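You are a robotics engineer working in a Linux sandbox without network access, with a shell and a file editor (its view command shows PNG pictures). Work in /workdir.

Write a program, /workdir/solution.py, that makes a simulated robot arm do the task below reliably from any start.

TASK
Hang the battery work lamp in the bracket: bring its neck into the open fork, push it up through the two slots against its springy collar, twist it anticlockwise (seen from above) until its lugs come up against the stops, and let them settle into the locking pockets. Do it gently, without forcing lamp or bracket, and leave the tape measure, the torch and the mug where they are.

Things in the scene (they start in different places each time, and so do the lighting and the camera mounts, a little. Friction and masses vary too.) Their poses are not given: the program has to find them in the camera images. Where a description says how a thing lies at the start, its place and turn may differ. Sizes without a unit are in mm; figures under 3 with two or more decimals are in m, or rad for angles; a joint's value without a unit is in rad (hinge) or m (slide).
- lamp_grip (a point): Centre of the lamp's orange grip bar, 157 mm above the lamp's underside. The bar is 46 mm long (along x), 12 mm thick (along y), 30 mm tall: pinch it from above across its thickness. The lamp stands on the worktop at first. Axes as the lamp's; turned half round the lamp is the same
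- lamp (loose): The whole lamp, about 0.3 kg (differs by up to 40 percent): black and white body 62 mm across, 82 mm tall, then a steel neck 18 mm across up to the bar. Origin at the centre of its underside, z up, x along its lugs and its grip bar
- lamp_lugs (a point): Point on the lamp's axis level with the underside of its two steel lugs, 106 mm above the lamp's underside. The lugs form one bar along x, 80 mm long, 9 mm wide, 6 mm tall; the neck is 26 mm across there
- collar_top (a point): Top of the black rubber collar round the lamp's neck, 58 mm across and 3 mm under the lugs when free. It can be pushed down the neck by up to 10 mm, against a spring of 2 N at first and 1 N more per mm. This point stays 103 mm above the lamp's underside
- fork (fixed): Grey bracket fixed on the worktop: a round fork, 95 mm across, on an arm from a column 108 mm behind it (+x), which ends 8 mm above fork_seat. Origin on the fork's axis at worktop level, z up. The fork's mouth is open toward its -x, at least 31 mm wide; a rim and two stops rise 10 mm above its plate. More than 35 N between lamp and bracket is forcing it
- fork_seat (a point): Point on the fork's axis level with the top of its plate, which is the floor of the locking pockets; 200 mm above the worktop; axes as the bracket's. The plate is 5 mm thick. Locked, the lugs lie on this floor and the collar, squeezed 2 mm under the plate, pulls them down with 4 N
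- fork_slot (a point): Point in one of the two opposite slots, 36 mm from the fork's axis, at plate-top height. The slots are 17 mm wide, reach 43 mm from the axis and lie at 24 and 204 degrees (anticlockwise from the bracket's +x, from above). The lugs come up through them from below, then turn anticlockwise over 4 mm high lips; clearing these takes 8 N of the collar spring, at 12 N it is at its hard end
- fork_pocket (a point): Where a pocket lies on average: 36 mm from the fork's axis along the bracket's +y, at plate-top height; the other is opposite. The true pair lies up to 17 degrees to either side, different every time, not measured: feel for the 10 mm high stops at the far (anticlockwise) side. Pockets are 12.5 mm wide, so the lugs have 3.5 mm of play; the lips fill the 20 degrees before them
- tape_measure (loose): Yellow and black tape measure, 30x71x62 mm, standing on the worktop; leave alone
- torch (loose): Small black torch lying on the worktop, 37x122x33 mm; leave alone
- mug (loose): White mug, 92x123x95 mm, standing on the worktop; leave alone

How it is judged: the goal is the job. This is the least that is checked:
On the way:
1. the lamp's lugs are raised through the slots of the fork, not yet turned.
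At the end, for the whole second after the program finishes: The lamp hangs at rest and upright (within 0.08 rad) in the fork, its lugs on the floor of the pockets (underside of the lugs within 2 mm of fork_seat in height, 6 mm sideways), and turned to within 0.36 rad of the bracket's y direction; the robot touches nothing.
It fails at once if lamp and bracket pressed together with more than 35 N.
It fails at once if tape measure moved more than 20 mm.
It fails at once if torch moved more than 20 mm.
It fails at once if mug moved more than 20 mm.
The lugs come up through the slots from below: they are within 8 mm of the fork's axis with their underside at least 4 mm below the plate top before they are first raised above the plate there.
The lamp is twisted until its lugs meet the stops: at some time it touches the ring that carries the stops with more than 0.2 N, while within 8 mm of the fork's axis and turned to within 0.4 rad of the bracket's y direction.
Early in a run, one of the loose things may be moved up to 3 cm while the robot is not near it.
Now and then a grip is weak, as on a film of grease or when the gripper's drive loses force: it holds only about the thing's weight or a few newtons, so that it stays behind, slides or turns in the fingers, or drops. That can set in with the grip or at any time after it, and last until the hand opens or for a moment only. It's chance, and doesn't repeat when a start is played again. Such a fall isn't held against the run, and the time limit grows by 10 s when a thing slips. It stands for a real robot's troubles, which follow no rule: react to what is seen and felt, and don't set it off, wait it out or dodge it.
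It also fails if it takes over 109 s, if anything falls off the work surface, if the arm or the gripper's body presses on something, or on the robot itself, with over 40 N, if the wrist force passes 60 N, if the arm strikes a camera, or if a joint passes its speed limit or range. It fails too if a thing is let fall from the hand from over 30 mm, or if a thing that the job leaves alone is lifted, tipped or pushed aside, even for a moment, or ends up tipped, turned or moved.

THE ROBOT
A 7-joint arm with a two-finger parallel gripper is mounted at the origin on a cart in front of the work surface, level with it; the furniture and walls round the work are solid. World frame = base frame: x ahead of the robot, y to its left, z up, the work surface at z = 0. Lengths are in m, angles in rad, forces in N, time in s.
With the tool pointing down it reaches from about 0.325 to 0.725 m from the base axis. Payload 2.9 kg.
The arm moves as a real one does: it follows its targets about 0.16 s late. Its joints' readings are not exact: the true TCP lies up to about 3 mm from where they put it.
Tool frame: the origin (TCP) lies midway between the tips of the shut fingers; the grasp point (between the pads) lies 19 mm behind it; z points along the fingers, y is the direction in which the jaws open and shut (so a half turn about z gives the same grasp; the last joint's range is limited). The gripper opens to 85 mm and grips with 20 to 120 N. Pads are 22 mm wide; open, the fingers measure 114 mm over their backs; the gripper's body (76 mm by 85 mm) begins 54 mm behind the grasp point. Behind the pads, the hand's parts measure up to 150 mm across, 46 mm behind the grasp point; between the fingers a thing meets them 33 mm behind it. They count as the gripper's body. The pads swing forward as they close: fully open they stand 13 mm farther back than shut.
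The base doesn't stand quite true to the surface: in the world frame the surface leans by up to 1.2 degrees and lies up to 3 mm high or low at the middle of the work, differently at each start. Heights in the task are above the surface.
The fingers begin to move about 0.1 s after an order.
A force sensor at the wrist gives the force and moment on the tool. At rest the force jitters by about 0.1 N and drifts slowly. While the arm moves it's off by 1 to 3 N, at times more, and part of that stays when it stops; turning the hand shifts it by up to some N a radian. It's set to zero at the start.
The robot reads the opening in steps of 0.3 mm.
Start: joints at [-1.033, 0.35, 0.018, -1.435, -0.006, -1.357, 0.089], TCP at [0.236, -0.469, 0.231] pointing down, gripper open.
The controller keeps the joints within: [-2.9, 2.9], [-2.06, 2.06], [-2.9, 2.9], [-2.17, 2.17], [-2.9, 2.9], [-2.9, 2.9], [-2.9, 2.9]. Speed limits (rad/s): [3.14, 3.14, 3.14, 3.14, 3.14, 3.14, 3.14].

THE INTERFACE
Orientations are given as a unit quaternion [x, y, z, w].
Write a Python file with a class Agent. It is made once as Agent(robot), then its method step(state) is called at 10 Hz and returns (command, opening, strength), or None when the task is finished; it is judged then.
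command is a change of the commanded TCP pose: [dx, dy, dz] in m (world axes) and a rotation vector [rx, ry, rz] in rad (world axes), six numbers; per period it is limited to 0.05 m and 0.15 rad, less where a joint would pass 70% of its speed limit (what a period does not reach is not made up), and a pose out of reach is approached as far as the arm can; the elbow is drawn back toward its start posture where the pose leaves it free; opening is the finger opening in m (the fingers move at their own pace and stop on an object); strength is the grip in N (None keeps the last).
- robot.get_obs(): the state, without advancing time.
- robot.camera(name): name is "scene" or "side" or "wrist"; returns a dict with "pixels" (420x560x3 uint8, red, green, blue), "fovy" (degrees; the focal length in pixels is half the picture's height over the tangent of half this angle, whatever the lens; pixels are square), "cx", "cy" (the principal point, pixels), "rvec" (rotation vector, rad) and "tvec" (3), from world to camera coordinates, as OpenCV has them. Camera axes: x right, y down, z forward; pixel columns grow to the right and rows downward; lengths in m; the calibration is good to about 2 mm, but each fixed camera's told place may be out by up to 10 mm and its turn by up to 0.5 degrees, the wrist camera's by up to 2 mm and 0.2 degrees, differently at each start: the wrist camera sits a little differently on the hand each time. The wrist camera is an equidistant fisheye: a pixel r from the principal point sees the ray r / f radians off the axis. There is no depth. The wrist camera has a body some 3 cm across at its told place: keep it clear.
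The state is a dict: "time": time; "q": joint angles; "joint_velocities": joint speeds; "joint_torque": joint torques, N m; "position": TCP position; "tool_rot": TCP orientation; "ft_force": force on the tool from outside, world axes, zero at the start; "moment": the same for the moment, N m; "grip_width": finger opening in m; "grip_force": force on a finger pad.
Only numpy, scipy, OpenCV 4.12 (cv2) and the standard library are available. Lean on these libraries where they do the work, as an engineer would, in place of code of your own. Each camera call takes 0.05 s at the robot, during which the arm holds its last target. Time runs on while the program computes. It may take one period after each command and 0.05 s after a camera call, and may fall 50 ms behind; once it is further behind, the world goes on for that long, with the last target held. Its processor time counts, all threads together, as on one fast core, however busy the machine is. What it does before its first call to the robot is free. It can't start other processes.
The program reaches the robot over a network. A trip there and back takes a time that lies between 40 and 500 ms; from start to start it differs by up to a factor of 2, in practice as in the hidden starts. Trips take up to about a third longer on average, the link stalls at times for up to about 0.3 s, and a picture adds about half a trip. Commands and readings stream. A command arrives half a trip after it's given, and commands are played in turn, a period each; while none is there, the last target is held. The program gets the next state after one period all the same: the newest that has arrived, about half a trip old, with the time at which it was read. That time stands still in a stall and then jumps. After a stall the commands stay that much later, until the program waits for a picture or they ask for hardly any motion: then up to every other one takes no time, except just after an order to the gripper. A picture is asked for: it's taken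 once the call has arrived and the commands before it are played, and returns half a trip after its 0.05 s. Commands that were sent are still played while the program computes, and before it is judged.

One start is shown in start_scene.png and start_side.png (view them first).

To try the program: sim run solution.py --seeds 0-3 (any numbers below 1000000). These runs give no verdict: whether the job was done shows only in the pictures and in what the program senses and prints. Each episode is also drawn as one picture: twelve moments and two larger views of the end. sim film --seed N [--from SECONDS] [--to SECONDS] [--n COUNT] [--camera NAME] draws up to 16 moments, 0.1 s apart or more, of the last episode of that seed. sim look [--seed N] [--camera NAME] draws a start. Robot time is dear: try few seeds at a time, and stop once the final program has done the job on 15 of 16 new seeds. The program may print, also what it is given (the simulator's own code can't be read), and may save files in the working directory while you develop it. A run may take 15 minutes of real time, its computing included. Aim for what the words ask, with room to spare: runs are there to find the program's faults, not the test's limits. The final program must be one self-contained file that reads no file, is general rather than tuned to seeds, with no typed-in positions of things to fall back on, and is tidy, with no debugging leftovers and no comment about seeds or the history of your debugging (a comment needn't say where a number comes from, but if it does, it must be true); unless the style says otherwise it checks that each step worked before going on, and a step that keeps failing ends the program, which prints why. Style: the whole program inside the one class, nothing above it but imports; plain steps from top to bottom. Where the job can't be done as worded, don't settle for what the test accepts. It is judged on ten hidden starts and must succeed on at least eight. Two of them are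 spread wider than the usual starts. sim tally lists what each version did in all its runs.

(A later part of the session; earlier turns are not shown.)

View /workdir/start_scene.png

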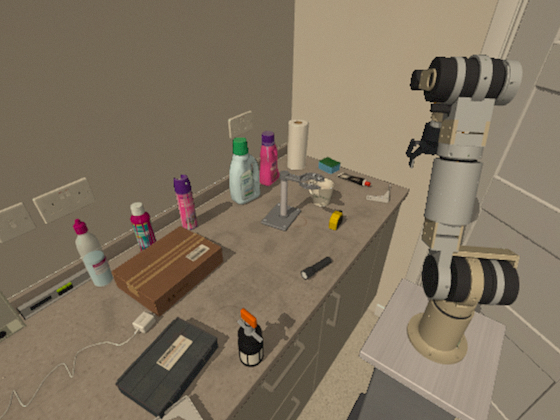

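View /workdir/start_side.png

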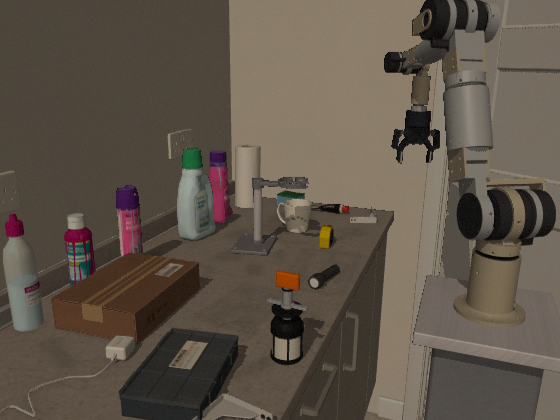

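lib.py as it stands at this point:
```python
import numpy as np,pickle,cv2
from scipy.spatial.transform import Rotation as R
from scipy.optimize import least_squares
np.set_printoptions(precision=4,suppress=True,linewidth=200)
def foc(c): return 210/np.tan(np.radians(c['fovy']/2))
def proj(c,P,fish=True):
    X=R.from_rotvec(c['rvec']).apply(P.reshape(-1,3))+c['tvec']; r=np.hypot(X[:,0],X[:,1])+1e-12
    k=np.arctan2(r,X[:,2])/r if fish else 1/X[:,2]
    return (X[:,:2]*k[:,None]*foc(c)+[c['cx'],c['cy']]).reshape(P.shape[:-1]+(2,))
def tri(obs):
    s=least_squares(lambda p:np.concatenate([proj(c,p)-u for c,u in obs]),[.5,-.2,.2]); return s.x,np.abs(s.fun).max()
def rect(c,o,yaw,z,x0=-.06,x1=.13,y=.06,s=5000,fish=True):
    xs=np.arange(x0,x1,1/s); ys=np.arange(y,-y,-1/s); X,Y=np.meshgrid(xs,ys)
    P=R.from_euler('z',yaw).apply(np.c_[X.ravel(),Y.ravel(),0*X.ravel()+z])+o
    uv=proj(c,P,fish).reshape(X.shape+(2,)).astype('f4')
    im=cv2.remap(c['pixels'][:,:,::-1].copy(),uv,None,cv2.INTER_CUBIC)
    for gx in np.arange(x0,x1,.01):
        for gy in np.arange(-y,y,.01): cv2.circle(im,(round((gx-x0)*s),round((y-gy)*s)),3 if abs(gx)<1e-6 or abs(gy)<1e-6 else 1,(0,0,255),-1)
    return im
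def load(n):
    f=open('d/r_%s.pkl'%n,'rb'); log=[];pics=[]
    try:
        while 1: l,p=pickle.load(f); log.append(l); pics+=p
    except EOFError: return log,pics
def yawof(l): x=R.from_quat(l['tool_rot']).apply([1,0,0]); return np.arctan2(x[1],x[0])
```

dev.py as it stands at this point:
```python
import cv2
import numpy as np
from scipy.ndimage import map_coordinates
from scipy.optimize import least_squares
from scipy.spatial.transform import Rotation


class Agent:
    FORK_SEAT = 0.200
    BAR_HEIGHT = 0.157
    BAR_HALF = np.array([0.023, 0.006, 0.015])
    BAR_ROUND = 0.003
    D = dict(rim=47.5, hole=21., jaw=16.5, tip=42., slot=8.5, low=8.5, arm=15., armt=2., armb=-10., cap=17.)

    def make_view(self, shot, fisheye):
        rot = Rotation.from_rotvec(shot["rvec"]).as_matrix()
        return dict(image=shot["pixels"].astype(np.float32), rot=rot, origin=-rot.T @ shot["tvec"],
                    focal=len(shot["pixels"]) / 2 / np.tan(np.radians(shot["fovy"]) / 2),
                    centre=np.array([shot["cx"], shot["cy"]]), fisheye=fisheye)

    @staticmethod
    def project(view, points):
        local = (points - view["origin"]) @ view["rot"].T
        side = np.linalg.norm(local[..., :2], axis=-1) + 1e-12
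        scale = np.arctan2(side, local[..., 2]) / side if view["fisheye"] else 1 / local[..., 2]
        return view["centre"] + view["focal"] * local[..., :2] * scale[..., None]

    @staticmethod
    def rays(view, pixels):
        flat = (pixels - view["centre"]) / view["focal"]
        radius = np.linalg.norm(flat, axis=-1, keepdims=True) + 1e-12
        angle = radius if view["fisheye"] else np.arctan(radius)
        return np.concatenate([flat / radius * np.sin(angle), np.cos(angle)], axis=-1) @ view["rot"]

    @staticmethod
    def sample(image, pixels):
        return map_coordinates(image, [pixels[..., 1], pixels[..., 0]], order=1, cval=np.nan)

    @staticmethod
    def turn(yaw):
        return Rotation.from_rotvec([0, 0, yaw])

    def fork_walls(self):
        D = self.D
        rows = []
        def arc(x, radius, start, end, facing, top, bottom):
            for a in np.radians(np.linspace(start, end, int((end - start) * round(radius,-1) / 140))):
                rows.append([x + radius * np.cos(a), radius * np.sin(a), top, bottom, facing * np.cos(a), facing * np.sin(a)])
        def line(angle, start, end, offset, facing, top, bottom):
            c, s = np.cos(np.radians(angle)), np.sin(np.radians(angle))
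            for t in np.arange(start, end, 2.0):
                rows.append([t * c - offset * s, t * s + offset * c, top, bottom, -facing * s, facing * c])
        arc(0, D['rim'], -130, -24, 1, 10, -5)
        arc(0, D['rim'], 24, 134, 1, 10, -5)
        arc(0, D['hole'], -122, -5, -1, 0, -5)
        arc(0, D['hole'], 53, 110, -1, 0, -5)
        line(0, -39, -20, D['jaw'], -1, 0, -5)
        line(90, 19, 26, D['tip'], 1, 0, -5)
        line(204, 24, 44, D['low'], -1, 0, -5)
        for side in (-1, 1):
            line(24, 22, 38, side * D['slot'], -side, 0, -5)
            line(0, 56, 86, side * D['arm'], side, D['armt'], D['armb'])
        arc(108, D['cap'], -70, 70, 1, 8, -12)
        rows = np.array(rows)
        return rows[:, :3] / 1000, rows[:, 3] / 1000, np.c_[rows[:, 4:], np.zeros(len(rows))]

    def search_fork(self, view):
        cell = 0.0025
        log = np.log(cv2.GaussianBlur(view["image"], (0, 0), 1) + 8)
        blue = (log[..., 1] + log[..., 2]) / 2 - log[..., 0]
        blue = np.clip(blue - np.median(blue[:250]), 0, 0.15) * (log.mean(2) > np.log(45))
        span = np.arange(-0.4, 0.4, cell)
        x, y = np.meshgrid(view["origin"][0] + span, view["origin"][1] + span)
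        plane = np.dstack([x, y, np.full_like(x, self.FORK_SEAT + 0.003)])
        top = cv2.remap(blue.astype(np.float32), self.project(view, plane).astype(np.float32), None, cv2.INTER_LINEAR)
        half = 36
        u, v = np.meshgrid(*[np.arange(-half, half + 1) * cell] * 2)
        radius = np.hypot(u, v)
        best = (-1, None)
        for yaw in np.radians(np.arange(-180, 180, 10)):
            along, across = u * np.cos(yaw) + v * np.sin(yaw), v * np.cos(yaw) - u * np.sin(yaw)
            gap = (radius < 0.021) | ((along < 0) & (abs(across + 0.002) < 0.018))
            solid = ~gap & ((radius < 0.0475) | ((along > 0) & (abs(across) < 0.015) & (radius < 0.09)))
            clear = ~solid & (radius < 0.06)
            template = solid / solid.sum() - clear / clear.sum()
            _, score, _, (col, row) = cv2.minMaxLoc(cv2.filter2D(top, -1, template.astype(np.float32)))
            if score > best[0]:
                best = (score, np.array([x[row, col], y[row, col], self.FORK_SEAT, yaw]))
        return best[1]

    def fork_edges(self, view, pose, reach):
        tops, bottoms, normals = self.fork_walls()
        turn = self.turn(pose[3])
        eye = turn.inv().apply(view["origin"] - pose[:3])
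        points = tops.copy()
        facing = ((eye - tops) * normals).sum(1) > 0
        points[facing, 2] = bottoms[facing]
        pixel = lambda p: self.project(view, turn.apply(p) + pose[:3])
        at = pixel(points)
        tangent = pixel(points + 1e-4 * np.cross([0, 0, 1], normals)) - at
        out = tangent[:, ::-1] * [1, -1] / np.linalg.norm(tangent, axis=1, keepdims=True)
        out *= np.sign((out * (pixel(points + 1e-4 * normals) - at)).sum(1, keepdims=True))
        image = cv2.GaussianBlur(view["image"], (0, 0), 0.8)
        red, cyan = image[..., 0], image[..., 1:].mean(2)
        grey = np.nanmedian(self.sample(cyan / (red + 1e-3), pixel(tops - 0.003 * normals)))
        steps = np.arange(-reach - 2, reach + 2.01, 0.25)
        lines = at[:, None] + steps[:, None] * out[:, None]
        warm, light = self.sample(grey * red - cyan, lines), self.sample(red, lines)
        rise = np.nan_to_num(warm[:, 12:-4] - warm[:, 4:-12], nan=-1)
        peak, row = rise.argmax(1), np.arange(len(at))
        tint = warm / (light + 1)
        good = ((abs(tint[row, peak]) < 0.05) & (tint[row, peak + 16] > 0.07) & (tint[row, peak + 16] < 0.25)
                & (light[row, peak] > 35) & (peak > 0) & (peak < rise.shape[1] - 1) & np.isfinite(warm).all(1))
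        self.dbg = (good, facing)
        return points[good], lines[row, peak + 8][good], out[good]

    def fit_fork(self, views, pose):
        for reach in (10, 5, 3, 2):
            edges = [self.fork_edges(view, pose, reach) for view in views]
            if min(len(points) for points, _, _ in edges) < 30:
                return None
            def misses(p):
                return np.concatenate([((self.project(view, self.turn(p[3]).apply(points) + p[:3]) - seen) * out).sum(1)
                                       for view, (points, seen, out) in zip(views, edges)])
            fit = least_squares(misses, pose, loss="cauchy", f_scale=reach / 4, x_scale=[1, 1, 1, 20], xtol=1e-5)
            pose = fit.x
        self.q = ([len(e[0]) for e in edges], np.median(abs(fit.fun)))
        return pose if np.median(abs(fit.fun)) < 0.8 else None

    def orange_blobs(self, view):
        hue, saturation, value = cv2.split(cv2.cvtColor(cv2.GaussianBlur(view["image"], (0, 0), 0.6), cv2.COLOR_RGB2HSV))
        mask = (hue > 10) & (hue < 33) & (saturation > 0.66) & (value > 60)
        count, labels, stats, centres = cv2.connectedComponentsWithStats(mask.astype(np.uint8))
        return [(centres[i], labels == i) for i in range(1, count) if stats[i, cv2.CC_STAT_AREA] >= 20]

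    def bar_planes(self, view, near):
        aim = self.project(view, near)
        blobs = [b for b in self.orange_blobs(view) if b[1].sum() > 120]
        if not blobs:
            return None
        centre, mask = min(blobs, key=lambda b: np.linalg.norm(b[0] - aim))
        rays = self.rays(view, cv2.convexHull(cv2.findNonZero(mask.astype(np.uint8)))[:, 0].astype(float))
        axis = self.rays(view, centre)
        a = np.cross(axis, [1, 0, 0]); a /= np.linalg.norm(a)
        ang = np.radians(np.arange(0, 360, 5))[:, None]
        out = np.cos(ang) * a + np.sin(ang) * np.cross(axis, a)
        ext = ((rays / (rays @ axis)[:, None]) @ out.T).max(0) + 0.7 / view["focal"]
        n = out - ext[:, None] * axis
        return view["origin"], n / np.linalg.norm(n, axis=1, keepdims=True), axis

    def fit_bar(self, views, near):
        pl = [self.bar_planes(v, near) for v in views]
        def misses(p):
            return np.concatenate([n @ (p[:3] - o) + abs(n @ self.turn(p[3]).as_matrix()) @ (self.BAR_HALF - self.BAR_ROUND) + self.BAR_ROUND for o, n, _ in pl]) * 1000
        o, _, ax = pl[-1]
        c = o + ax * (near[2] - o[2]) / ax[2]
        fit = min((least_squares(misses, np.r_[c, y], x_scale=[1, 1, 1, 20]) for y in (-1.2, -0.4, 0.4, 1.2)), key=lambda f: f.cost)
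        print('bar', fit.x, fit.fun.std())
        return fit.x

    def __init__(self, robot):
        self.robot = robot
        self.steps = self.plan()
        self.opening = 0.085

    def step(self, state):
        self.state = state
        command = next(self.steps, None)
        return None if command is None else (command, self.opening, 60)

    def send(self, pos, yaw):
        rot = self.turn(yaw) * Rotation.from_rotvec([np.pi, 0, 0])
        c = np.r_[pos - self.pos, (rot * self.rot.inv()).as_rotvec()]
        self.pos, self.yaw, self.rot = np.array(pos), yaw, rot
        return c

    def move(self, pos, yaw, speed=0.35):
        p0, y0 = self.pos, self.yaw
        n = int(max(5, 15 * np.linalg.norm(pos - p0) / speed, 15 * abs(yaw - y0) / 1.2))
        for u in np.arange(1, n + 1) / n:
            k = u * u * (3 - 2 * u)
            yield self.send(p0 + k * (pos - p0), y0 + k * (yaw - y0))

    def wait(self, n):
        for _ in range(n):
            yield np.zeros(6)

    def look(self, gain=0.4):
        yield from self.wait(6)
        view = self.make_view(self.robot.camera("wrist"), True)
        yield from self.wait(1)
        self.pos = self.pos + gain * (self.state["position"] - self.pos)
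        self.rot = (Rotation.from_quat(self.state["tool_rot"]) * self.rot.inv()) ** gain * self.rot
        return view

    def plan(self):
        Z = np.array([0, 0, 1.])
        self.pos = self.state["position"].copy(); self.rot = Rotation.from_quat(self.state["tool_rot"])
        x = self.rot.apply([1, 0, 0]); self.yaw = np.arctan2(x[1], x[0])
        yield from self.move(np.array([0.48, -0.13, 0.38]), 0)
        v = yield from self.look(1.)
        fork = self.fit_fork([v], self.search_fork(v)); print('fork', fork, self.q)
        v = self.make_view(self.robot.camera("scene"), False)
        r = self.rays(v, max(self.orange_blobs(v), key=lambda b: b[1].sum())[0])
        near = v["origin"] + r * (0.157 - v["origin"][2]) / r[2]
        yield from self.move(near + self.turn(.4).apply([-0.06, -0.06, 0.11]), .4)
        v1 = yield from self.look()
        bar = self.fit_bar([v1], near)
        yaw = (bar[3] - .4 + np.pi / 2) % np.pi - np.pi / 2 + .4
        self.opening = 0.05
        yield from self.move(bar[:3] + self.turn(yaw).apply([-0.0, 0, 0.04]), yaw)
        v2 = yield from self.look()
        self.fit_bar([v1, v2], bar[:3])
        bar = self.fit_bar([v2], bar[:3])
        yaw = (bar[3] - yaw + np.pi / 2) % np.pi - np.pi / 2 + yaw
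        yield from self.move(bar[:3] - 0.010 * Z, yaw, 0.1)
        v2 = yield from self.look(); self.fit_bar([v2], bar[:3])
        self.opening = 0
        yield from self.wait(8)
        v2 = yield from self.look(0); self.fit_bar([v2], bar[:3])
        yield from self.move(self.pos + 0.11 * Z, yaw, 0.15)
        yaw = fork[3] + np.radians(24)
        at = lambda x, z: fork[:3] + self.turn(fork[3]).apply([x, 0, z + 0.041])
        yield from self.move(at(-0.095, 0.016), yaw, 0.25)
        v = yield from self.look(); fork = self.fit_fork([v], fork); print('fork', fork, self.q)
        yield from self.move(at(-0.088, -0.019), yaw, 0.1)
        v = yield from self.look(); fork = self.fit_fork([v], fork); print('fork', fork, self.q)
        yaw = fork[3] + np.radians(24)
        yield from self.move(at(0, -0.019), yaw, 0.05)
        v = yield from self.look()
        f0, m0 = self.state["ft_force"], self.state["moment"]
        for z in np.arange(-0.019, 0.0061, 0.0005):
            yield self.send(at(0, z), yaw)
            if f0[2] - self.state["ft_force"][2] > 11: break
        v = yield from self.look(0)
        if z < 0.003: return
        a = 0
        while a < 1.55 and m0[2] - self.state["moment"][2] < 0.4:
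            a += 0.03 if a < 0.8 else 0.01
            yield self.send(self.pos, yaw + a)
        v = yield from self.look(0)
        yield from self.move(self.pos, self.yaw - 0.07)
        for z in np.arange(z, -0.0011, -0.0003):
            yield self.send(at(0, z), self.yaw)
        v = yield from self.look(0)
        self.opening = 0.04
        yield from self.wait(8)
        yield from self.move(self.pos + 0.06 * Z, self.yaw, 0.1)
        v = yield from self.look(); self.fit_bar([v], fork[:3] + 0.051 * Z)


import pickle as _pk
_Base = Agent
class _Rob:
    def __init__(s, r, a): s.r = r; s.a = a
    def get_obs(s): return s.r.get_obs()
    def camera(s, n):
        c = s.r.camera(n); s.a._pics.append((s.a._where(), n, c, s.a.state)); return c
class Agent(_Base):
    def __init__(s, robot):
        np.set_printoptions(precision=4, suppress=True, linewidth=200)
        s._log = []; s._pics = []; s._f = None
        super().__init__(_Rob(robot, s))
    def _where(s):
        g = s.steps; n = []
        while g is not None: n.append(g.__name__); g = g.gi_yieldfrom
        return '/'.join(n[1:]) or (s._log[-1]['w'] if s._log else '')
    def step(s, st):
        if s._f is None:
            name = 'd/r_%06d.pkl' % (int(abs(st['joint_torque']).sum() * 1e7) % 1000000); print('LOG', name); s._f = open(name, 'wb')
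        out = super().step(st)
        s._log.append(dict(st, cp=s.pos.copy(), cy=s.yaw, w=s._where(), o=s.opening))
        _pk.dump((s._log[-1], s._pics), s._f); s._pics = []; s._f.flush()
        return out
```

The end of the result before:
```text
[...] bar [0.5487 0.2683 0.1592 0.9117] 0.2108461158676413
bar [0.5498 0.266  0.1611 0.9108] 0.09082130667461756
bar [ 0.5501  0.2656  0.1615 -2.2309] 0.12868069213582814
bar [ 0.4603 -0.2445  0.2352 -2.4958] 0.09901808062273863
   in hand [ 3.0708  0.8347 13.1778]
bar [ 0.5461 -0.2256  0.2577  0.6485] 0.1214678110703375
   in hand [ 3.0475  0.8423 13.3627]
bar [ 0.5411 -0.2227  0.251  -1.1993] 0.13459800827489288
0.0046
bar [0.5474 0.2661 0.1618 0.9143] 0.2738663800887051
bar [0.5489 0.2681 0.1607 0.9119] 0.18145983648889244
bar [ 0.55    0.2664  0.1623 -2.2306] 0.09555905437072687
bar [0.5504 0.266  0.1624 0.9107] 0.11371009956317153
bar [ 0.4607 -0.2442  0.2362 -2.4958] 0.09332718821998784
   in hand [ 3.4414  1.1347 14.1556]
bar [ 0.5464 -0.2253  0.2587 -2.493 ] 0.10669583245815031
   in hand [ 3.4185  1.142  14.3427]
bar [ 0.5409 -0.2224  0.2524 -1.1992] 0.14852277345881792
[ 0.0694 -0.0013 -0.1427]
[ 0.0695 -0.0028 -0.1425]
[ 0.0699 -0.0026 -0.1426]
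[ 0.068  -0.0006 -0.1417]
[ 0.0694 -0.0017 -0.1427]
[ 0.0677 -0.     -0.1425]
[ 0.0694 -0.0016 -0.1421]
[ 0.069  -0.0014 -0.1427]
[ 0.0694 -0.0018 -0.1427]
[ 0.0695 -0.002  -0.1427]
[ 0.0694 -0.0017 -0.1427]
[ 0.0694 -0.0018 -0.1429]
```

```bash
cd /workdir; cat > solution.py <<'E'
import cv2
import numpy as np
from scipy.interpolate import make_interp_spline
from scipy.linalg import null_space
from scipy.ndimage import map_coordinates
from scipy.optimize import least_squares
from scipy.spatial.transform import Rotation


class Agent:
    """Hangs the work lamp in its bayonet bracket.

    The job is written as generators that yield one command per period; plan() lists the steps.
    A thing's pose is [x, y, z, yaw]. A hand pose is [x, y, z, yaw, pitch], pointing down at pitch 0.
    """

    # The lamp.
    BAR_HEIGHT = 0.157
    BAR_OVER_LUGS = 0.051
    BAR_HALF = np.array([0.023, 0.006, 0.015])
    BAR_ROUNDING = 0.0044
    SPRING_RATE = 1000.0
    SEATED_PULL = 4.0

    # The bracket. Angles are those of the lugs from its +x.
    SEAT_HEIGHT = 0.200
    SLOT_ANGLE = np.radians(24)
    ON_PLATE_ANGLE = np.radians(33)
    FIRST_STOP_ANGLE = np.radians(72)
    LAST_STOP_ANGLE = np.radians(116)

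    # Heights of the lugs' underside above the fork's seat.
    CARRY_LEVEL = 0.012
    ENTRY_LEVEL = -0.018
    TWIST_LEVEL = 0.0063

    # The hand.
    STRENGTH = 60.0
    OPEN = 0.045
    GRIP_DEPTH = 0.010  # fingertips below the bar's centre
    LEAST_GRIP_DEPTH = 0.003
    STAND_OFF = 0.090  # from the fork's axis, with lamp and fork just clear of each other
    PERIOD = 0.1
    UP = np.array([0, 0, 1.0, 0, 0])

    def __init__(self, robot):
        self.robot = robot
        self.walls = self.fork_walls()
        self.state = robot.get_obs()
        self.fresh = True  # False while the link stalls and the state is an old one
        self.opening = self.OPEN
        self.sent_position = np.array(self.state["position"])
        self.sent_turn = Rotation.from_quat(self.state["tool_rot"])
        self.pose = np.r_[self.sent_position, self.heading(self.sent_turn), 0]
        self.rest_errors = []  # reading minus command, each time the arm stood free
        self.trim = np.zeros(6)
        self.mount = None  # the tool's place and turn in the wrist camera's frame
        self.fork = None  # pose of the fork's seat
        self.grip = None  # pose of the held bar relative to the hand
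        self.stand = None  # pose of the bar where the lamp last stood
        self.weight = 0.0
        self.free_force = np.zeros(3)  # wrist force with the lamp hanging free in the hand
        self.steps = self.plan()

    def step(self, state):
        self.fresh = state["time"] > self.state["time"]
        self.state = state
        try:
            command = next(self.steps, None)
        except RuntimeError as reason:
            print(f"Giving up: {reason}.")
            return None
        return None if command is None else (command, self.opening, self.STRENGTH)

    # ------------------------------------------------------------------ the job

    def plan(self):
        self.note_camera_mount()
        yield from self.find_fork()
        for _ in range(4):
            bar = yield from self.find_lamp()
            hung = ((yield from self.pick_up(bar))
                    and (yield from self.carry_to_fork())
                    and (yield from self.enter_fork())
                    and (yield from self.push_through_slots())
                    and (yield from self.lock()))
            if hung:
                yield from self.let_go_and_check()
                return
            yield from self.put_back()
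        raise RuntimeError("the lamp is not hung after four attempts")

    def find_fork(self):
        """Look down from above the middle of the arm's reach, then from its other parts."""
        for x, y in ((0.48, -0.1), (0.56, -0.15), (0.38, -0.2), (0.48, 0.2)):
            yield from self.move([x, y, 0.38, 0, 0])
            view = yield from self.look()
            self.fork = self.fit_fork(view, self.search_fork(view))
            if self.fork is not None:
                return
        raise RuntimeError("the bracket is not to be seen")

    def find_lamp(self):
        """Return the pose of the lamp's bar, with the hand above it."""
        for near in self.spot_bar():
            yield from self.move(np.r_[near[:2] - 0.05, 0.28, 0, 0])
            bar = self.fit_bar((yield from self.look()), near)
            if bar is not None:
                return bar
        raise RuntimeError("no standing lamp is to be seen")

    def pick_up(self, bar):
        yaw = self.nearest_half_turn(bar[3], self.fork[3] + self.SLOT_ANGLE)
        yield from self.move(np.r_[bar[:2], bar[2] + 0.06, yaw, 0])
        bar = self.fit_bar((yield from self.look()), bar[:3])
        if bar is None:
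            return self.failed("lost sight of the lamp's bar")
        self.stand = bar
        empty = yield from self.mean_force()
        if not (yield from self.pinch(bar)):
            return False
        yield from self.move(self.pose + 0.02 * self.UP, speed=0.06)
        if not self.measure_grip((yield from self.look())):
            return False
        self.weight = empty[2] - (yield from self.mean_force())[2]
        return self.weight > 1 or self.failed("the lamp's weight is not felt")

    def pinch(self, bar):
        """Lower the open fingers round the bar and shut them."""
        goal = np.r_[bar[:2], bar[2] - self.GRIP_DEPTH, self.nearest_half_turn(bar[3], self.pose[3]), 0]
        if not (yield from self.move(goal, speed=0.08, limit=8)):
            return self.failed("the fingers met something on the way to the bar")
        yield from self.rest()
        yield from self.set_fingers(0)
        return self.holding() or self.failed("the fingers did not shut on the bar")

    def carry_to_fork(self):
        goal = self.hand_pose(self.STAND_OFF + 0.01, self.CARRY_LEVEL, self.SLOT_ANGLE)
        yield from self.move(np.r_[self.pose[:2], goal[2], self.pose[3:]], speed=0.15)
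        yield from self.move(*self.round_fork(goal), speed=0.25)
        return self.measure_grip_and_fork((yield from self.look()))

    def enter_fork(self):
        yield from self.move(self.hand_pose(self.STAND_OFF, self.ENTRY_LEVEL, self.SLOT_ANGLE), speed=0.07)
        if not self.measure_grip_and_fork((yield from self.look())):
            return False
        inside = yield from self.move(self.hand_pose(0, self.ENTRY_LEVEL, self.SLOT_ANGLE), speed=0.06, limit=5)
        return inside or self.failed("the lamp met the fork's mouth")

    def push_through_slots(self):
        """Centre the lugs under the slots and raise them; if they catch, try nearer the open mouth."""
        for back in (0.0005, 0.002, 0.0035):
            if not self.measure_grip_and_fork((yield from self.look())):
                return False
            self.free_force = yield from self.mean_force()
            outcome = yield from self.squeeze_collar(back, self.SLOT_ANGLE, doubt=0.004)
            if outcome == "raised":
                return True
            self.failed(f"the lamp {outcome} on the way up")
            if outcome == "slipped":
                return False
            yield from self.move(self.hand_pose(back, self.ENTRY_LEVEL, self.SLOT_ANGLE))
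        return False

    def squeeze_collar(self, back, angle, doubt):
        """Raise the lugs to the twisting level. The spring's pull tells how high above the seat they are."""
        felt, seat, arrived = [], np.inf, 0
        while arrived < 7:
            if not self.fresh:
                yield self.send(self.pose)
                continue
            level, pull = self.lug_level(), self.pull()
            if pull > 18 or (pull > 3 and level < -0.007):
                yield self.send(self.felt_pose() - 0.003 * self.UP)
                return "caught"
            if pull > 2:
                felt.append(level - (pull - self.SEATED_PULL) / self.SPRING_RATE)
            if len(felt) >= 4:
                seat = min(seat, np.median(felt[-4:]))
            due = self.SEATED_PULL + (level - seat) * self.SPRING_RATE
            no_collar = not felt and level > doubt + 0.001 and angle < self.ON_PLATE_ANGLE
            if not self.holding() or pull < due - 2 or no_collar:
                return "slipped"
            gap = self.hand_pose(back, min(seat, doubt) + self.TWIST_LEVEL, angle) - self.pose
            arrived = arrived + 1 if gap[2] < 0.0002 else 0
            stride = np.array([0.0005, 0.0005, 0.0005, 0.01, 0])
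            yield self.send(self.pose + np.clip(gap, -stride, stride))
        if self.pull() < 7:
            return "slipped"
        self.fork[2] += seat
        return "raised"

    def lock(self):
        """Twist to the stops and lower the lugs into the pockets, taking a new grip where that is needed."""
        for _ in range(4):
            if (yield from self.twist_to_stops()) and (yield from self.lower_into_pockets()):
                return True
            if self.lug_angle() < self.ON_PLATE_ANGLE:
                return False
            yield from self.regrip_in_fork()
        raise RuntimeError("the lugs do not reach their pockets")

    def twist_to_stops(self):
        outcome = "turned"
        if self.lug_angle() < self.FIRST_STOP_ANGLE:
            outcome = yield from self.twist(self.FIRST_STOP_ANGLE, rate=0.16)
        if outcome == "turned":
            outcome = yield from self.twist(self.LAST_STOP_ANGLE, rate=0.05)
        stopped = outcome == "was stopped" and self.lug_angle() > self.FIRST_STOP_ANGLE
        yield from self.wait(4)
        return stopped or self.failed(f"the lamp {outcome} without meeting the stops")

    def twist(self, end, rate):
        """Turn about the fork's axis, yielding to the rim and the collar's hard end, until the moment jumps."""
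        angle = self.pose[3] + self.grip[3] - self.fork[3]
        moments = []
        while angle < end:
            if not self.fresh:
                yield self.send(self.pose)
                continue
            moments.append(-self.state["moment"][2])
            if len(moments) > 8 and moments[-1] > np.median(moments[-25:-3]) + 0.12:
                eased = self.pose.copy()
                eased[3] = self.felt_pose()[3] - 0.03
                yield self.send(eased)
                return "was stopped"
            if not self.holding() or self.pull() < 6:
                return "slipped"
            if abs(self.state["q"][6]) > 2.82:
                return "used up the wrist's range"
            sideways = (self.state["ft_force"] - self.free_force)[:2]
            if np.linalg.norm(sideways) > 4:
                self.fork[:2] += 0.0001 * sideways / np.linalg.norm(sideways)
            if self.pull() > 13.5:
                self.fork[2] -= 0.0001
            angle += rate * self.PERIOD
            yield self.send(self.hand_pose(0, self.TWIST_LEVEL, angle))
        return "turned"

    def lower_into_pockets(self):
        """Go down until the lugs take over the spring's pull, which must happen below the lips' tops."""
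        lowest = self.hand_pose(0, -0.006, 0)[2]
        while self.pull() > 2 and self.pose[2] > lowest:
            yield self.send(self.pose - 0.0004 * self.fresh * self.UP)
        yield self.send(np.r_[self.pose[:2], self.state["position"][2], self.pose[3:]])
        if not self.measure_grip((yield from self.look(free=False))):
            return False
        return self.lug_level() < 0.0025 or self.failed("the lugs did not sink into the pockets")

    def let_go_and_check(self):
        yield from self.set_fingers(self.OPEN)
        yield from self.move(self.pose + 0.05 * self.UP, speed=0.08)
        seated = self.fork + [0, 0, self.BAR_OVER_LUGS, np.pi / 2]
        bar = self.fit_bar((yield from self.look()), seated[:3])
        if (bar is None or np.linalg.norm(bar[:3] - seated[:3]) > 0.008
                or abs(self.nearest_half_turn(bar[3] - seated[3], 0)) > 0.38):
            raise RuntimeError("the released lamp is not seen in its locked place")
        print("The lamp hangs locked in the bracket.")

    # ------------------------------------------------------------------ recovery

    def failed(self, what):
        print(f"{self.state['time']:.1f} s: {what}")
        return False

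    def regrip_in_fork(self):
        """Let the lamp hang by its lugs, grip it afresh and raise it again."""
        for _ in range(3):
            yield from self.set_fingers(self.OPEN)
            if abs(self.state["q"][6]) > 2.8:
                yield from self.move(self.pose + 0.05 * self.UP, speed=0.08)
                yield from self.move(self.pose - [0, 0, 0, np.pi, 0])
            bar = self.fit_bar((yield from self.look()), self.fork[:3] + [0, 0, self.BAR_OVER_LUGS])
            if bar is None or bar[2] < self.fork[2]:
                raise RuntimeError("the lamp is no longer in the fork")
            self.free_force = (yield from self.mean_force()) - [0, 0, self.weight]
            if (yield from self.pinch(bar)) and self.measure_grip((yield from self.look(free=False))):
                angle = self.pose[3] + self.grip[3] - self.fork[3]
                self.grip[3] += self.nearest_half_turn(angle, self.FIRST_STOP_ANGLE) - angle
                if (yield from self.squeeze_collar(0, self.lug_angle(), doubt=0.001)) == "raised":
                    return
        raise RuntimeError("no firm grip on the lamp in the fork")

    def put_back(self):
        """Leave the fork, stand the lamp where it was if it is still held, and raise the open hand."""
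        if self.holding() and self.grip is not None:
            if np.linalg.norm(self.pose[:2] - self.fork[:2]) < self.STAND_OFF - 0.01:
                below = self.hand_pose(self.STAND_OFF + 0.01, self.ENTRY_LEVEL, self.SLOT_ANGLE)
                yield from self.move(np.r_[self.pose[:3], below[3:]])
                yield from self.move(np.r_[self.pose[:2], below[2:]], speed=0.03)
                yield from self.move(below, speed=0.08)
            height = self.hand_pose(0, self.CARRY_LEVEL, 0)[2]
            if np.linalg.norm(self.pose[:2] - self.stand[:2]) > 0.02:
                yield from self.move(np.r_[self.pose[:2], height, self.pose[3:]], speed=0.08)
                yield from self.move(*self.round_fork(np.r_[self.stand[:2], height, self.pose[3:]]), speed=0.25)
            self.measure_grip((yield from self.look()))
            if self.holding():
                yield from self.set_down(self.stand[2] - self.grip[2])
        yield from self.set_fingers(self.OPEN)
        yield from self.move(np.r_[self.pose[:2], 0.28, self.pose[3:]], speed=0.2)

    def set_down(self, height):
        """Lower the hand to just above the given height, then gently until the worktop bears the lamp."""
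        yield from self.move(np.r_[self.pose[:2], min(self.pose[2], height + 0.005), self.pose[3:]], speed=0.12)
        yield from self.rest()
        yield from self.move(np.r_[self.pose[:2], height - 0.004, self.pose[3:]], speed=0.01, limit=2)

    # ------------------------------------------------------------------ lamp, hand and fork

    def hand_pose(self, back, level, angle):
        """The hand pose that puts the held lugs `back` out of the mouth, `level` above the seat, at `angle`."""
        yaw = self.fork[3] + angle - self.grip[3]
        bar = self.fork[:3] + self.turn(self.fork[3]).apply([-back, 0, level + self.BAR_OVER_LUGS])
        return np.r_[bar - self.turn(yaw).apply(self.grip[:3]), yaw, 0]

    def round_fork(self, goal):
        """Waypoints to the goal that keep a carried lamp clear of the fork."""
        line = np.linspace(self.pose, goal, 50)
        local = self.turn(-self.fork[3]).apply(line[:, :3] - self.fork[:3])
        if np.hypot(local[:, 0], local[:, 1]).min() > self.STAND_OFF + 0.005:
            return [goal]
        corner = self.fork[:3] + self.turn(self.fork[3]).apply([-0.11, 0.11 * np.sign(local[:, 1].mean()), 0])
        nearest = line[np.linalg.norm(line[:, :2] - corner[:2], axis=1).argmin()]
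        return [np.r_[corner[:2], nearest[2:]], goal]

    def felt_pose(self):
        yaw = self.heading(Rotation.from_quat(self.state["tool_rot"]))
        return np.r_[self.state["position"], self.nearest_half_turn(yaw, self.pose[3]), self.pose[4]]

    def lug_level(self):
        return self.state["position"][2] + self.grip[2] - self.BAR_OVER_LUGS - self.fork[2]

    def lug_angle(self):
        return self.felt_pose()[3] + self.grip[3] - self.fork[3]

    def pull(self):
        return self.free_force[2] - self.state["ft_force"][2]

    def holding(self):
        return self.opening == 0 and 0.008 < self.state["grip_width"] < 0.0145

    def measure_grip(self, view):
        """See where the bar sits in the fingers; False if it is gone or has slid too far."""
        position = view["origin"] + self.mount[0] @ view["rot"]
        yaw = self.heading(Rotation.from_matrix(view["rot"].T) * self.mount[1])
        bar = self.fit_bar(view, position + [0, 0, self.GRIP_DEPTH]) if self.holding() else None
        if bar is None:
            return self.failed("the lamp is not seen in the fingers")
        self.grip = np.r_[self.turn(-yaw).apply(bar[:3] - position), self.nearest_half_turn(bar[3] - yaw, 0)]
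        return self.grip[2] > self.LEAST_GRIP_DEPTH or self.failed("the lamp has slid in the fingers")

    def measure_grip_and_fork(self, view):
        """Both from one picture, so that the errors of the camera's told pose cancel."""
        if not self.measure_grip(view):
            return False
        fork = self.fit_fork(view, self.fork)
        if fork is None:
            return self.failed("the fork is not seen clearly")
        self.fork = fork
        return True

    @staticmethod
    def turn(yaw):
        return Rotation.from_rotvec([0, 0, yaw])

    @staticmethod
    def heading(rotation):
        x, y, _ = rotation.apply([1, 0, 0])
        return np.arctan2(y, x)

    @staticmethod
    def nearest_half_turn(angle, wanted):
        return angle - np.pi * round((angle - wanted) / np.pi)

    # ------------------------------------------------------------------ motion

    def send(self, pose):
        """The command that takes the arm's target to this hand pose."""
        self.pose = np.array(pose, float)
        position = self.pose[:3] - self.trim[:3]
        turn = Rotation.from_rotvec(-self.trim[3:]) * Rotation.from_euler("ZYX", [pose[3], pose[4], np.pi])
        command = np.r_[position - self.sent_position, (turn * self.sent_turn.inv()).as_rotvec()]
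        self.sent_position, self.sent_turn = position, turn
        return command

    def move(self, *waypoints, speed=0.35, limit=np.inf):
        """Move smoothly through hand poses; stop and return False if the force changes by over `limit`."""
        poses = np.vstack([self.pose, *waypoints])
        legs = np.diff(poses, axis=0)
        durations = np.maximum(np.linalg.norm(legs[:, :3], axis=1) / speed, np.linalg.norm(legs[:, 3:], axis=1) / 1.2)
        times = np.r_[0, np.cumsum(durations + 1e-6)]
        path = make_interp_spline(times / times[-1], poses, k=1)
        force = np.array(self.state["ft_force"])
        for share in np.linspace(0, 1, 1 + max(5, int(np.ceil(1.5 * times[-1] / self.PERIOD))))[1:]:
            if np.linalg.norm(self.state["ft_force"] - force) > limit:
                yield self.send(self.felt_pose())
                return False
            yield self.send(path(share * share * (3 - 2 * share)))
        return True

    def wait(self, periods):
        """Hold still until so many new states have come in."""
        while periods:
            yield np.zeros(6)
            periods -= self.fresh

    def rest(self):
        """Wait for the arm to come to rest."""
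        yield from self.wait(4)
        for _ in range(10):
            before = np.array(self.state["position"])
            yield from self.wait(1)
            if np.linalg.norm(self.state["position"] - before) < 0.0005:
                return

    def set_fingers(self, opening):
        self.opening = opening
        yield from self.wait(6)
        for _ in range(10):
            before = self.state["grip_width"]
            yield from self.wait(1)
            width = self.state["grip_width"]
            gripping = opening == 0 and self.state["grip_force"] > 1
            if abs(width - before) < 0.0005 and (gripping or abs(width - opening) < 0.002):
                return

    def mean_force(self):
        forces = []
        for _ in range(3):
            yield from self.wait(1)
            forces.append(self.state["ft_force"])
        return np.mean(forces, axis=0)

    def look(self, free=True):
        """A wrist picture taken at rest. A free arm also shows the offset between commands and readings."""
        yield from self.rest()
        view = self.picture("wrist")
        yield from self.wait(1)
        if free:
            turn = Rotation.from_quat(self.state["tool_rot"]) * self.sent_turn.inv()
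            self.rest_errors.append(np.r_[self.state["position"] - self.sent_position, turn.as_rotvec()])
            self.trim = np.median(self.rest_errors[-7:], axis=0)
        return view

    # ------------------------------------------------------------------ cameras

    def picture(self, name):
        shot = self.robot.camera(name)
        rot = Rotation.from_rotvec(shot["rvec"]).as_matrix()
        return {"image": shot["pixels"].astype(np.float32), "rot": rot, "origin": -rot.T @ shot["tvec"],
                "focal": len(shot["pixels"]) / 2 / np.tan(np.radians(shot["fovy"]) / 2),
                "centre": np.array([shot["cx"], shot["cy"]]), "fisheye": name == "wrist"}

    def note_camera_mount(self):
        view = self.picture("wrist")
        self.mount = (view["rot"] @ (self.state["position"] - view["origin"]),
                      Rotation.from_matrix(view["rot"]) * Rotation.from_quat(self.state["tool_rot"]))

    @staticmethod
    def project(view, points):
        local = (points - view["origin"]) @ view["rot"].T
        side = np.linalg.norm(local[..., :2], axis=-1) + 1e-12
        scale = np.arctan2(side, local[..., 2]) / side if view["fisheye"] else 1 / local[..., 2]
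        return view["centre"] + view["focal"] * local[..., :2] * scale[..., None]

    @staticmethod
    def rays(view, pixels):
        flat = (pixels - view["centre"]) / view["focal"]
        radius = np.linalg.norm(flat, axis=-1, keepdims=True) + 1e-12
        angle = radius if view["fisheye"] else np.arctan(radius)
        return np.concatenate([flat / radius * np.sin(angle), np.cos(angle)], axis=-1) @ view["rot"]

    @staticmethod
    def sample(image, pixels):
        return map_coordinates(image, [pixels[..., 1], pixels[..., 0]], order=1, cval=np.nan)

    # ------------------------------------------------------------------ seeing the lamp

    @staticmethod
    def orange_blobs(view, least_area):
        """Centre and outline of each orange patch, largest first."""
        hsv = cv2.cvtColor(cv2.GaussianBlur(view["image"], (0, 0), 0.6), cv2.COLOR_RGB2HSV)
        outlines, _ = cv2.findContours(cv2.inRange(hsv, (10, 0.66, 60), (35, 1, 256)),
                                       cv2.RETR_EXTERNAL, cv2.CHAIN_APPROX_NONE)
        return [(outline[:, 0].mean(0), outline[:, 0]) for outline in sorted(outlines, key=cv2.contourArea)[::-1]
                if cv2.contourArea(outline) >= least_area]

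    def spot_bar(self):
        """Rough places of the bar, from the fixed cameras."""
        for name in ("scene", "side"):
            view = self.picture(name)
            for centre, _ in self.orange_blobs(view, 15)[:2]:
                ray = self.rays(view, centre)
                place = view["origin"] + ray * (self.BAR_HEIGHT - view["origin"][2]) / ray[2]
                if 0.3 < np.linalg.norm(place[:2]) < 0.75:
                    yield place

    def fit_bar(self, view, near):
        """Pose of the upright bar: a rounded box that touches the planes of sight round its outline."""
        blobs = self.orange_blobs(view, 120)
        if not blobs:
            return None
        centre, outline = min(blobs, key=lambda blob: np.linalg.norm(blob[0] - self.project(view, near)))
        along = np.roll(outline, -3, axis=0) - np.roll(outline, 3, axis=0)
        outward = along[:, ::-1] * [-1, 1] / (np.linalg.norm(along, axis=1, keepdims=True) + 1e-9)
        lines = outline[:, None] + np.arange(-3, 4.01, 0.125)[:, None] * outward[:, None]
        orange = self.sample(cv2.GaussianBlur(view["image"] @ np.float32([1, -1.1, 0]), (0, 0), 0.8), lines)
        edge = self.rays(view, lines[np.arange(len(lines)), (orange[:, :-16] - orange[:, 16:]).argmax(1) + 8])

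        sight = self.rays(view, centre)
        angles = np.radians(np.arange(0, 360, 5))
        sideways = np.c_[np.cos(angles), np.sin(angles)] @ null_space(sight[None]).T
        normals = sideways - ((edge / (edge @ sight)[:, None]) @ sideways.T).max(0)[:, None] * sight
        normals /= np.linalg.norm(normals, axis=1, keepdims=True)

        def gaps_mm(pose):
            extent = abs(normals @ self.turn(pose[3]).as_matrix()) @ (self.BAR_HALF - self.BAR_ROUNDING)
            return 1000 * (normals @ (pose[:3] - view["origin"]) + extent + self.BAR_ROUNDING)

        start = view["origin"] + sight * np.linalg.norm(near - view["origin"])
        fits = [least_squares(gaps_mm, np.r_[start, yaw], x_scale=[1, 1, 1, 20], xtol=1e-5, max_nfev=30)
                for yaw in (-1.2, -0.4, 0.4, 1.2)]
        best = min(fits, key=lambda fit: fit.cost)
        return best.x if best.fun.std() < 0.8 else None

    # ------------------------------------------------------------------ seeing the fork

    @staticmethod
    def fork_walls():
        """Points along the bracket's upright walls, seat frame: top points, bottom heights, outward normals."""
        rows = []

        def arc(x, radius, start, end, facing, top, bottom):
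            for angle in np.arange(np.radians(start), np.radians(end), 2.4 / radius):
                cos, sin = np.cos(angle), np.sin(angle)
                rows.append([x + radius * cos, radius * sin, top, bottom, facing * cos, facing * sin])

        def line(angle, start, end, offset, facing, top, bottom):
            cos, sin = np.cos(np.radians(angle)), np.sin(np.radians(angle))
            for t in np.arange(start, end, 2.0):
                rows.append([t * cos - offset * sin, t * sin + offset * cos, top, bottom, -facing * sin, facing * cos])

        arc(0, 47.5, -130, -24, 1, 10, -5)  # rim; mm and degrees
        arc(0, 47.5, 24, 134, 1, 10, -5)
        arc(0, 21, -122, -5, -1, 0, -5)  # hole
        arc(0, 21, 53, 110, -1, 0, -5)
        line(0, -39, -20, 16.5, -1, 0, -5)  # mouth
        line(90, 19, 26, 42, 1, 0, -5)
        line(204, 24, 44, 8.5, -1, 0, -5)
        for side in (-1, 1):
            line(24, 22, 38, 8.5 * side, -side, 0, -5)  # slot
            line(0, 56, 86, 15 * side, side, 2, -10)  # arm
        arc(108, 17, -70, 70, 1, 8, -12)  # top of the column
        rows = np.array(rows)
        return rows[:, :3] / 1000, rows[:, 3] / 1000, np.c_[rows[:, 4:], np.zeros(len(rows))]

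    def search_fork(self, view):
        """Rough pose of the fork: where its shape best matches what is less red than the worktop."""
        log = np.log(cv2.GaussianBlur(view["image"], (0, 0), 1) + 8)
        cool = log[..., 1:].mean(2) - log[..., 0]
        lit = log.mean(2) > np.log(45)
        cool = np.clip(cool - np.median(cool[lit]), 0, 0.15) * lit
        cell = 0.0025
        span = np.arange(-0.4, 0.4, cell)
        x, y = np.meshgrid(view["origin"][0] + span, view["origin"][1] + span)
        pixels = self.project(view, np.dstack([x, y, np.full_like(x, self.SEAT_HEIGHT)]))
        from_above = cv2.remap(cool, pixels.astype(np.float32), None, cv2.INTER_LINEAR)

        u, v = np.meshgrid(*[np.arange(-36, 37) * cell] * 2)
        radius = np.hypot(u, v)
        matches = []
        for yaw in np.radians(np.arange(-180, 180, 10)):
            along, across = u * np.cos(yaw) + v * np.sin(yaw), v * np.cos(yaw) - u * np.sin(yaw)
            gap = (radius < 0.021) | ((along < 0) & (abs(across + 0.002) < 0.018))
            solid = ~gap & ((radius < 0.0475) | ((along > 0) & (abs(across) < 0.015) & (radius < 0.09)))
            clear = ~solid & (radius < 0.06)
            template = (solid / solid.sum() - clear / clear.sum()).astype(np.float32)
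            _, score, _, (column, row) = cv2.minMaxLoc(cv2.filter2D(from_above, -1, template))
            matches.append((score, x[row, column], y[row, column], self.SEAT_HEIGHT, yaw))
        return np.array(max(matches)[1:])

    def fork_edges(self, view, pose, reach):
        """Points of the fork's silhouette, the pixels where grey gives way to worktop, and their normals."""
        def pixels_of(points):
            return self.project(view, self.turn(pose[3]).apply(points) + pose[:3])

        tops, bottoms, normals = self.walls
        eye = self.turn(-pose[3]).apply(view["origin"] - pose[:3])
        points = np.c_[tops[:, :2], np.where(((eye - tops) * normals).sum(1) > 0, bottoms, tops[:, 2])]
        at = pixels_of(points)
        along = pixels_of(points + 1e-4 * np.cross([0, 0, 1], normals)) - at
        outward = along[:, ::-1] * [1, -1] / np.linalg.norm(along, axis=1, keepdims=True)
        outward *= np.sign((outward * (pixels_of(points + 1e-4 * normals) - at)).sum(1, keepdims=True))

        image = cv2.GaussianBlur(view["image"], (0, 0), 0.8)
        red, cyan = image[..., 0] + 1e-3, image[..., 1:].mean(2)
        grey = np.nanmedian(self.sample(cyan / red, pixels_of(tops - 0.003 * normals)))
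        lines = at[:, None] + np.arange(-reach - 2, reach + 2.01, 0.25)[:, None] * outward[:, None]
        warm, light = self.sample(grey * red - cyan, lines), self.sample(red, lines)
        rise = warm[:, 12:-4] - warm[:, 4:-12]
        row, peak = np.arange(len(at)), rise.argmax(1)
        inner, outer = (warm / light)[row, peak], (warm / light)[row, peak + 16]
        good = (np.isfinite(warm).all(1) & (peak > 0) & (peak < rise.shape[1] - 1)
                & (light[row, peak] > 35) & (abs(inner) < 0.05) & (outer > 0.06) & (outer < 0.28))
        return points[good], lines[row, peak + 8][good], outward[good]

    def fit_fork(self, view, pose):
        """Refine the pose of the fork's seat on its silhouette; None if the picture does not bear it out."""
        def misses(trial, points, seen, outward):
            return ((self.project(view, self.turn(trial[3]).apply(points) + trial[:3]) - seen) * outward).sum(1)

        for reach in (10, 5, 3, 2):
            edges = self.fork_edges(view, pose, reach)
            if len(edges[0]) < 30:
                return None
            fit = least_squares(misses, pose, args=edges, loss="cauchy", f_scale=reach / 4,
                                x_scale=[1, 1, 1, 20], xtol=1e-5)
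            pose = fit.x
        return pose if np.median(abs(fit.fun)) < 0.7 and abs(pose[2] - self.SEAT_HEIGHT) < 0.02 else None
E
python3 - <<'E'
s=open('wrap.txt').read()
s=s.replace("cp=s.pos.copy(), cy=s.yaw","cp=s.pose[:3].copy(), cy=s.pose[3], fork=None if s.fork is None else s.fork.copy(), grip=s.grip, pull=s.pull()").replace(" or (s._log[-1]['w'] if s._log else '')","").replace("s.a._where(), n","s.a._log[-1]['w'] if s.a._log else '', n")
s+='''    def fit_fork(s, v, p):
        r = super().fit_fork(v, p); print('  %.1f fork' % s.state['time'], r, 0 if r is None else len(s.fork_edges(v, r, 2)[0]), 'grip', s.grip); return r
    def fit_bar(s, v, p, *a, **k):
        r = super().fit_bar(v, p, *a, **k)
        if s.opening or r is None: print('  %.1f bar' % s.state['time'], r)
        return r
'''
open('wrap.txt','w').write(s)
E
cat > summ.py <<'E'
from lib import *
import re,sys
txt=open('o.txt').read(); rows=[]; ends=[]
for seed,n in re.findall(r'seed (\d+): .*?LOG d/r_(\d+)',txt,re.S):
    log,pics=load(n); L=[l for l in log if re.search('squeeze|lock',l['w'])]
    im=np.full((300,640,3),255,'u1'); cv2.putText(im,seed+' '+n,(5,15),0,.5,(0,0,0))
    if L:
        t=np.array([l['time'] for l in L]); X=(t-t[0])/max(30,t[-1]-t[0])*640
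        for y in (0,4,8,12): cv2.line(im,(0,240-y*14),(640,240-y*14),(210,210,210))
        f0=L[0]['ft_force']; seat=L[-1]['fork'][2]
        for col,y in [((0,0,255),[l['pull'] for l in L]),((255,0,0),[(l['position'][2]+l['grip'][2]-.051-seat)*1e3+4 for l in L]),((0,150,0),[-l['moment'][2]*20 for l in L]),((200,0,200),[np.linalg.norm((l['ft_force']-f0)[:2]) for l in L]),((0,160,255),[np.linalg.norm((l['position']-l['cp'])[:2])*1e3 for l in L])]:
            cv2.polylines(im,[np.c_[X,240-np.array(y)*14].astype('i4')],0,col,1,cv2.LINE_AA)
        ang=max((np.degrees(yawof(l)+l['grip'][3]-l['fork'][3]))%180 for l in L)
        print(seed,n,'maxpull %.1f maxMz %.2f angle %.1f q7 %.2f'%(max(l['pull'] for l in L),max(-l['moment'][2] for l in L),ang,min(l['q'][6] for l in L)))
    rows.append(np.hstack([im,cv2.resize(pics[-1][2]['pixels'][140:300,200:360,::-1],(300,300),interpolation=cv2.INTER_CUBIC)]))
if len(rows)%2: rows.append(rows[0]*0)
cv2.imwrite('pics/s.png',np.vstack([np.hstack(rows[i:i+2]) for i in range(0,len(rows),2)]))
E
cat > go.sh <<'E'
cat solution.py wrap.txt $2 > dev.py; sim run dev.py --seeds $1 | tee o.txt | cut -c1-220 | sed 's/(forces smoothed.*limit)//'; cat o.txt >> all.txt; python3 summ.py
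E
bash go.sh 0-2
```

View /workdir/pics/s.png

```text
seed 0: ran (88.12 s, 0.11 s of it while the program computed)
  peaks : {'wrist_N': 15.81, 'joint_speed': 0.31}
  printed:
    LOG d/r_939473.pkl
      3.4 fork [ 0.5415 -0.2228  0.1972  0.2201] 167 grip None
      6.3 bar [ 0.5482  0.2691  0.1605 -2.2321]
      8.6 bar [0.5498 0.2667 0.1622 0.9163]
      18.9 fork [ 0.5432 -0.2262  0.1997  0.219 ] 96 grip [ 0.0012 -0.0012  0.0113  0.0046]
      20.5 fork [ 0.5432 -0.2264  0.1995  0.2188] 84 grip [ 0.0012 -0.0012  0.0112  0.004 ]
      23.7 fork [ 0.5427 -0.2256  0.1993  0.2078] 116 grip [ 0.0012 -0.0012  0.0112  0.0033]
    49.0 s: the lugs did not sink into the pockets
      50.5 bar [ 0.5422 -0.2231  0.2524 -1.1773]
    60.2 s: the lugs did not sink into the pockets
      61.9 bar [ 0.5427 -0.2263  0.2522 -1.1763]
    70.4 s: the lugs did not sink into the pockets
      72.0 bar [ 0.543  -0.2256  0.2522 -1.1865]
    80.5 s: the lugs did not sink into the pockets
      82.0 bar [ 0.5432 -0.2253  0.2523 -1.1946]
    Giving up: the lugs do not reach their pockets.
seed 1: stopped at 109.01 s: out of time (109.01 s, 0.11 s of it while the program computed)
  peaks : {'wrist_N': 17.56, 'joint_speed': 0.41}
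  printed:
    LOG d/r_459753.pkl
      3.8 fork [ 0.5383 -0.0037  0.199  -0.1518] 172 grip None
      6.7 bar [ 0.6074  0.2184  0.1505 -1.0094]
      8.9 bar [ 0.6088  0.2192  0.1519 -1.0154]
      17.9 fork [ 0.5373 -0.0057  0.1975 -0.1285] 90 grip [0.0007 0.0005 0.0118 0.001 ]
      19.6 fork [ 0.5374 -0.006   0.1977 -0.1252] 85 grip [0.0005 0.0005 0.0115 0.0001]
      22.8 fork [ 0.5375 -0.0054  0.1976 -0.1366] 113 grip [0.0007 0.0004 0.0114 0.0045]
    30.3 s: the lamp was stopped without meeting the stops
      44.6 bar [0.6113 0.2206 0.1522 0.2854]
      46.2 bar [0.6102 0.2188 0.1512 0.2862]
      55.0 fork [ 0.5375 -0.0057  0.1978 -0.1294] 89 grip [ 0.0006  0.0005  0.0122 -0.0005]
      56.6 fork [ 0.5376 -0.006   0.1978 -0.1265] 85 grip [ 0.0006  0.0006  0.0122 -0.0027]
      59.8 fork [ 0.5375 -0.0054  0.1974 -0.1354] 115 grip [0.0006 0.0005 0.0121 0.0024]
    67.6 s: the lamp was stopped without meeting the stops
      81.4 bar [0.6117 0.2204 0.1521 0.2864]
      83.0 bar [0.6105 0.2187 0.1512 0.2905]
      91.8 fork [ 0.5376 -0.0057  0.1978 -0.1296] 90 grip [ 0.0007  0.0006  0.0123 -0.0007]
      93.5 fork [ 0.5375 -0.006   0.1977 -0.1275] 85 grip [ 0.0007  0.0006  0.0121 -0.0028]
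      96.7 fork [ 0.5374 -0.0054  0.1975 -0.136 ] 109 grip [0.0006 0.0006 0.012  0.0021]
    104.3 s: the lamp was stopped without meeting the stops
seed 2: stopped at 119.01 s: out of time (119.01 s, 0.12 s of it while the program computed)
  peaks : {'wrist_N': 15.68, 'joint_speed': 0.29}
  printed:
    LOG d/r_453706.pkl
      3.5 fork [ 0.4753 -0.1223  0.197   0.0652] 152 grip None
      6.4 bar [0.5666 0.1785 0.1557 0.3166]
      8.1 bar [0.5666 0.1768 0.1567 0.3232]
      17.4 fork [ 0.476  -0.1255  0.1967  0.0658] 94 grip [ 0.0011 -0.0011  0.0077  0.0013]
      18.9 fork [ 0.4758 -0.1256  0.1966  0.0654] 87 grip [ 0.0011 -0.0011  0.0076  0.0009]
      22.1 fork [ 0.4758 -0.1247  0.1967  0.0586] 96 grip [ 0.0011 -0.0011  0.0078  0.0017]
    29.4 s: the lamp was stopped without meeting the stops
      43.8 bar [0.5675 0.1761 0.1551 0.4739]
      45.6 bar [ 0.5675  0.174   0.1566 -2.6597]
      54.9 fork [ 0.4759 -0.1255  0.1969  0.0651] 88 grip [ 0.0001 -0.0009  0.0108  0.0015]
      56.5 fork [ 0.4759 -0.1257  0.1965  0.0636] 87 grip [ 0.0001 -0.0009  0.0108  0.0013]
      59.7 fork [ 0.4758 -0.1248  0.1968  0.0592] 94 grip [ 0.     -0.001   0.0107  0.0024]
    81.8 s: the lugs did not sink into the pockets
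      83.4 bar [ 0.4748 -0.1216  0.2496  1.6691]
    92.6 s: the lugs did not sink into the pockets
      94.1 bar [ 0.4754 -0.1239  0.2494  1.6548]
    103.9 s: the lugs did not sink into the pockets
      105.9 bar [ 0.4758 -0.1238  0.2489 -1.4895]
    114.9 s: the lugs did not sink into the pockets
      116.5 bar [ 0.4758 -0.1238  0.249   1.671 ]
seed 0 drawn, picture: /workdir/pics/film_7_0.png
seed 1 drawn, picture: /workdir/pics/film_7_1.png
seed 2 drawn, picture: /workdir/pics/film_7_2.png
3 run
0 939473 maxpull 11.2 maxMz 0.40 angle 103.4 q7 -2.30
1 459753 maxpull 11.5 maxMz 0.18 angle 34.7 q7 -0.38
2 453706 maxpull 11.5 maxMz 0.40 angle 95.2 q7 -1.89
```

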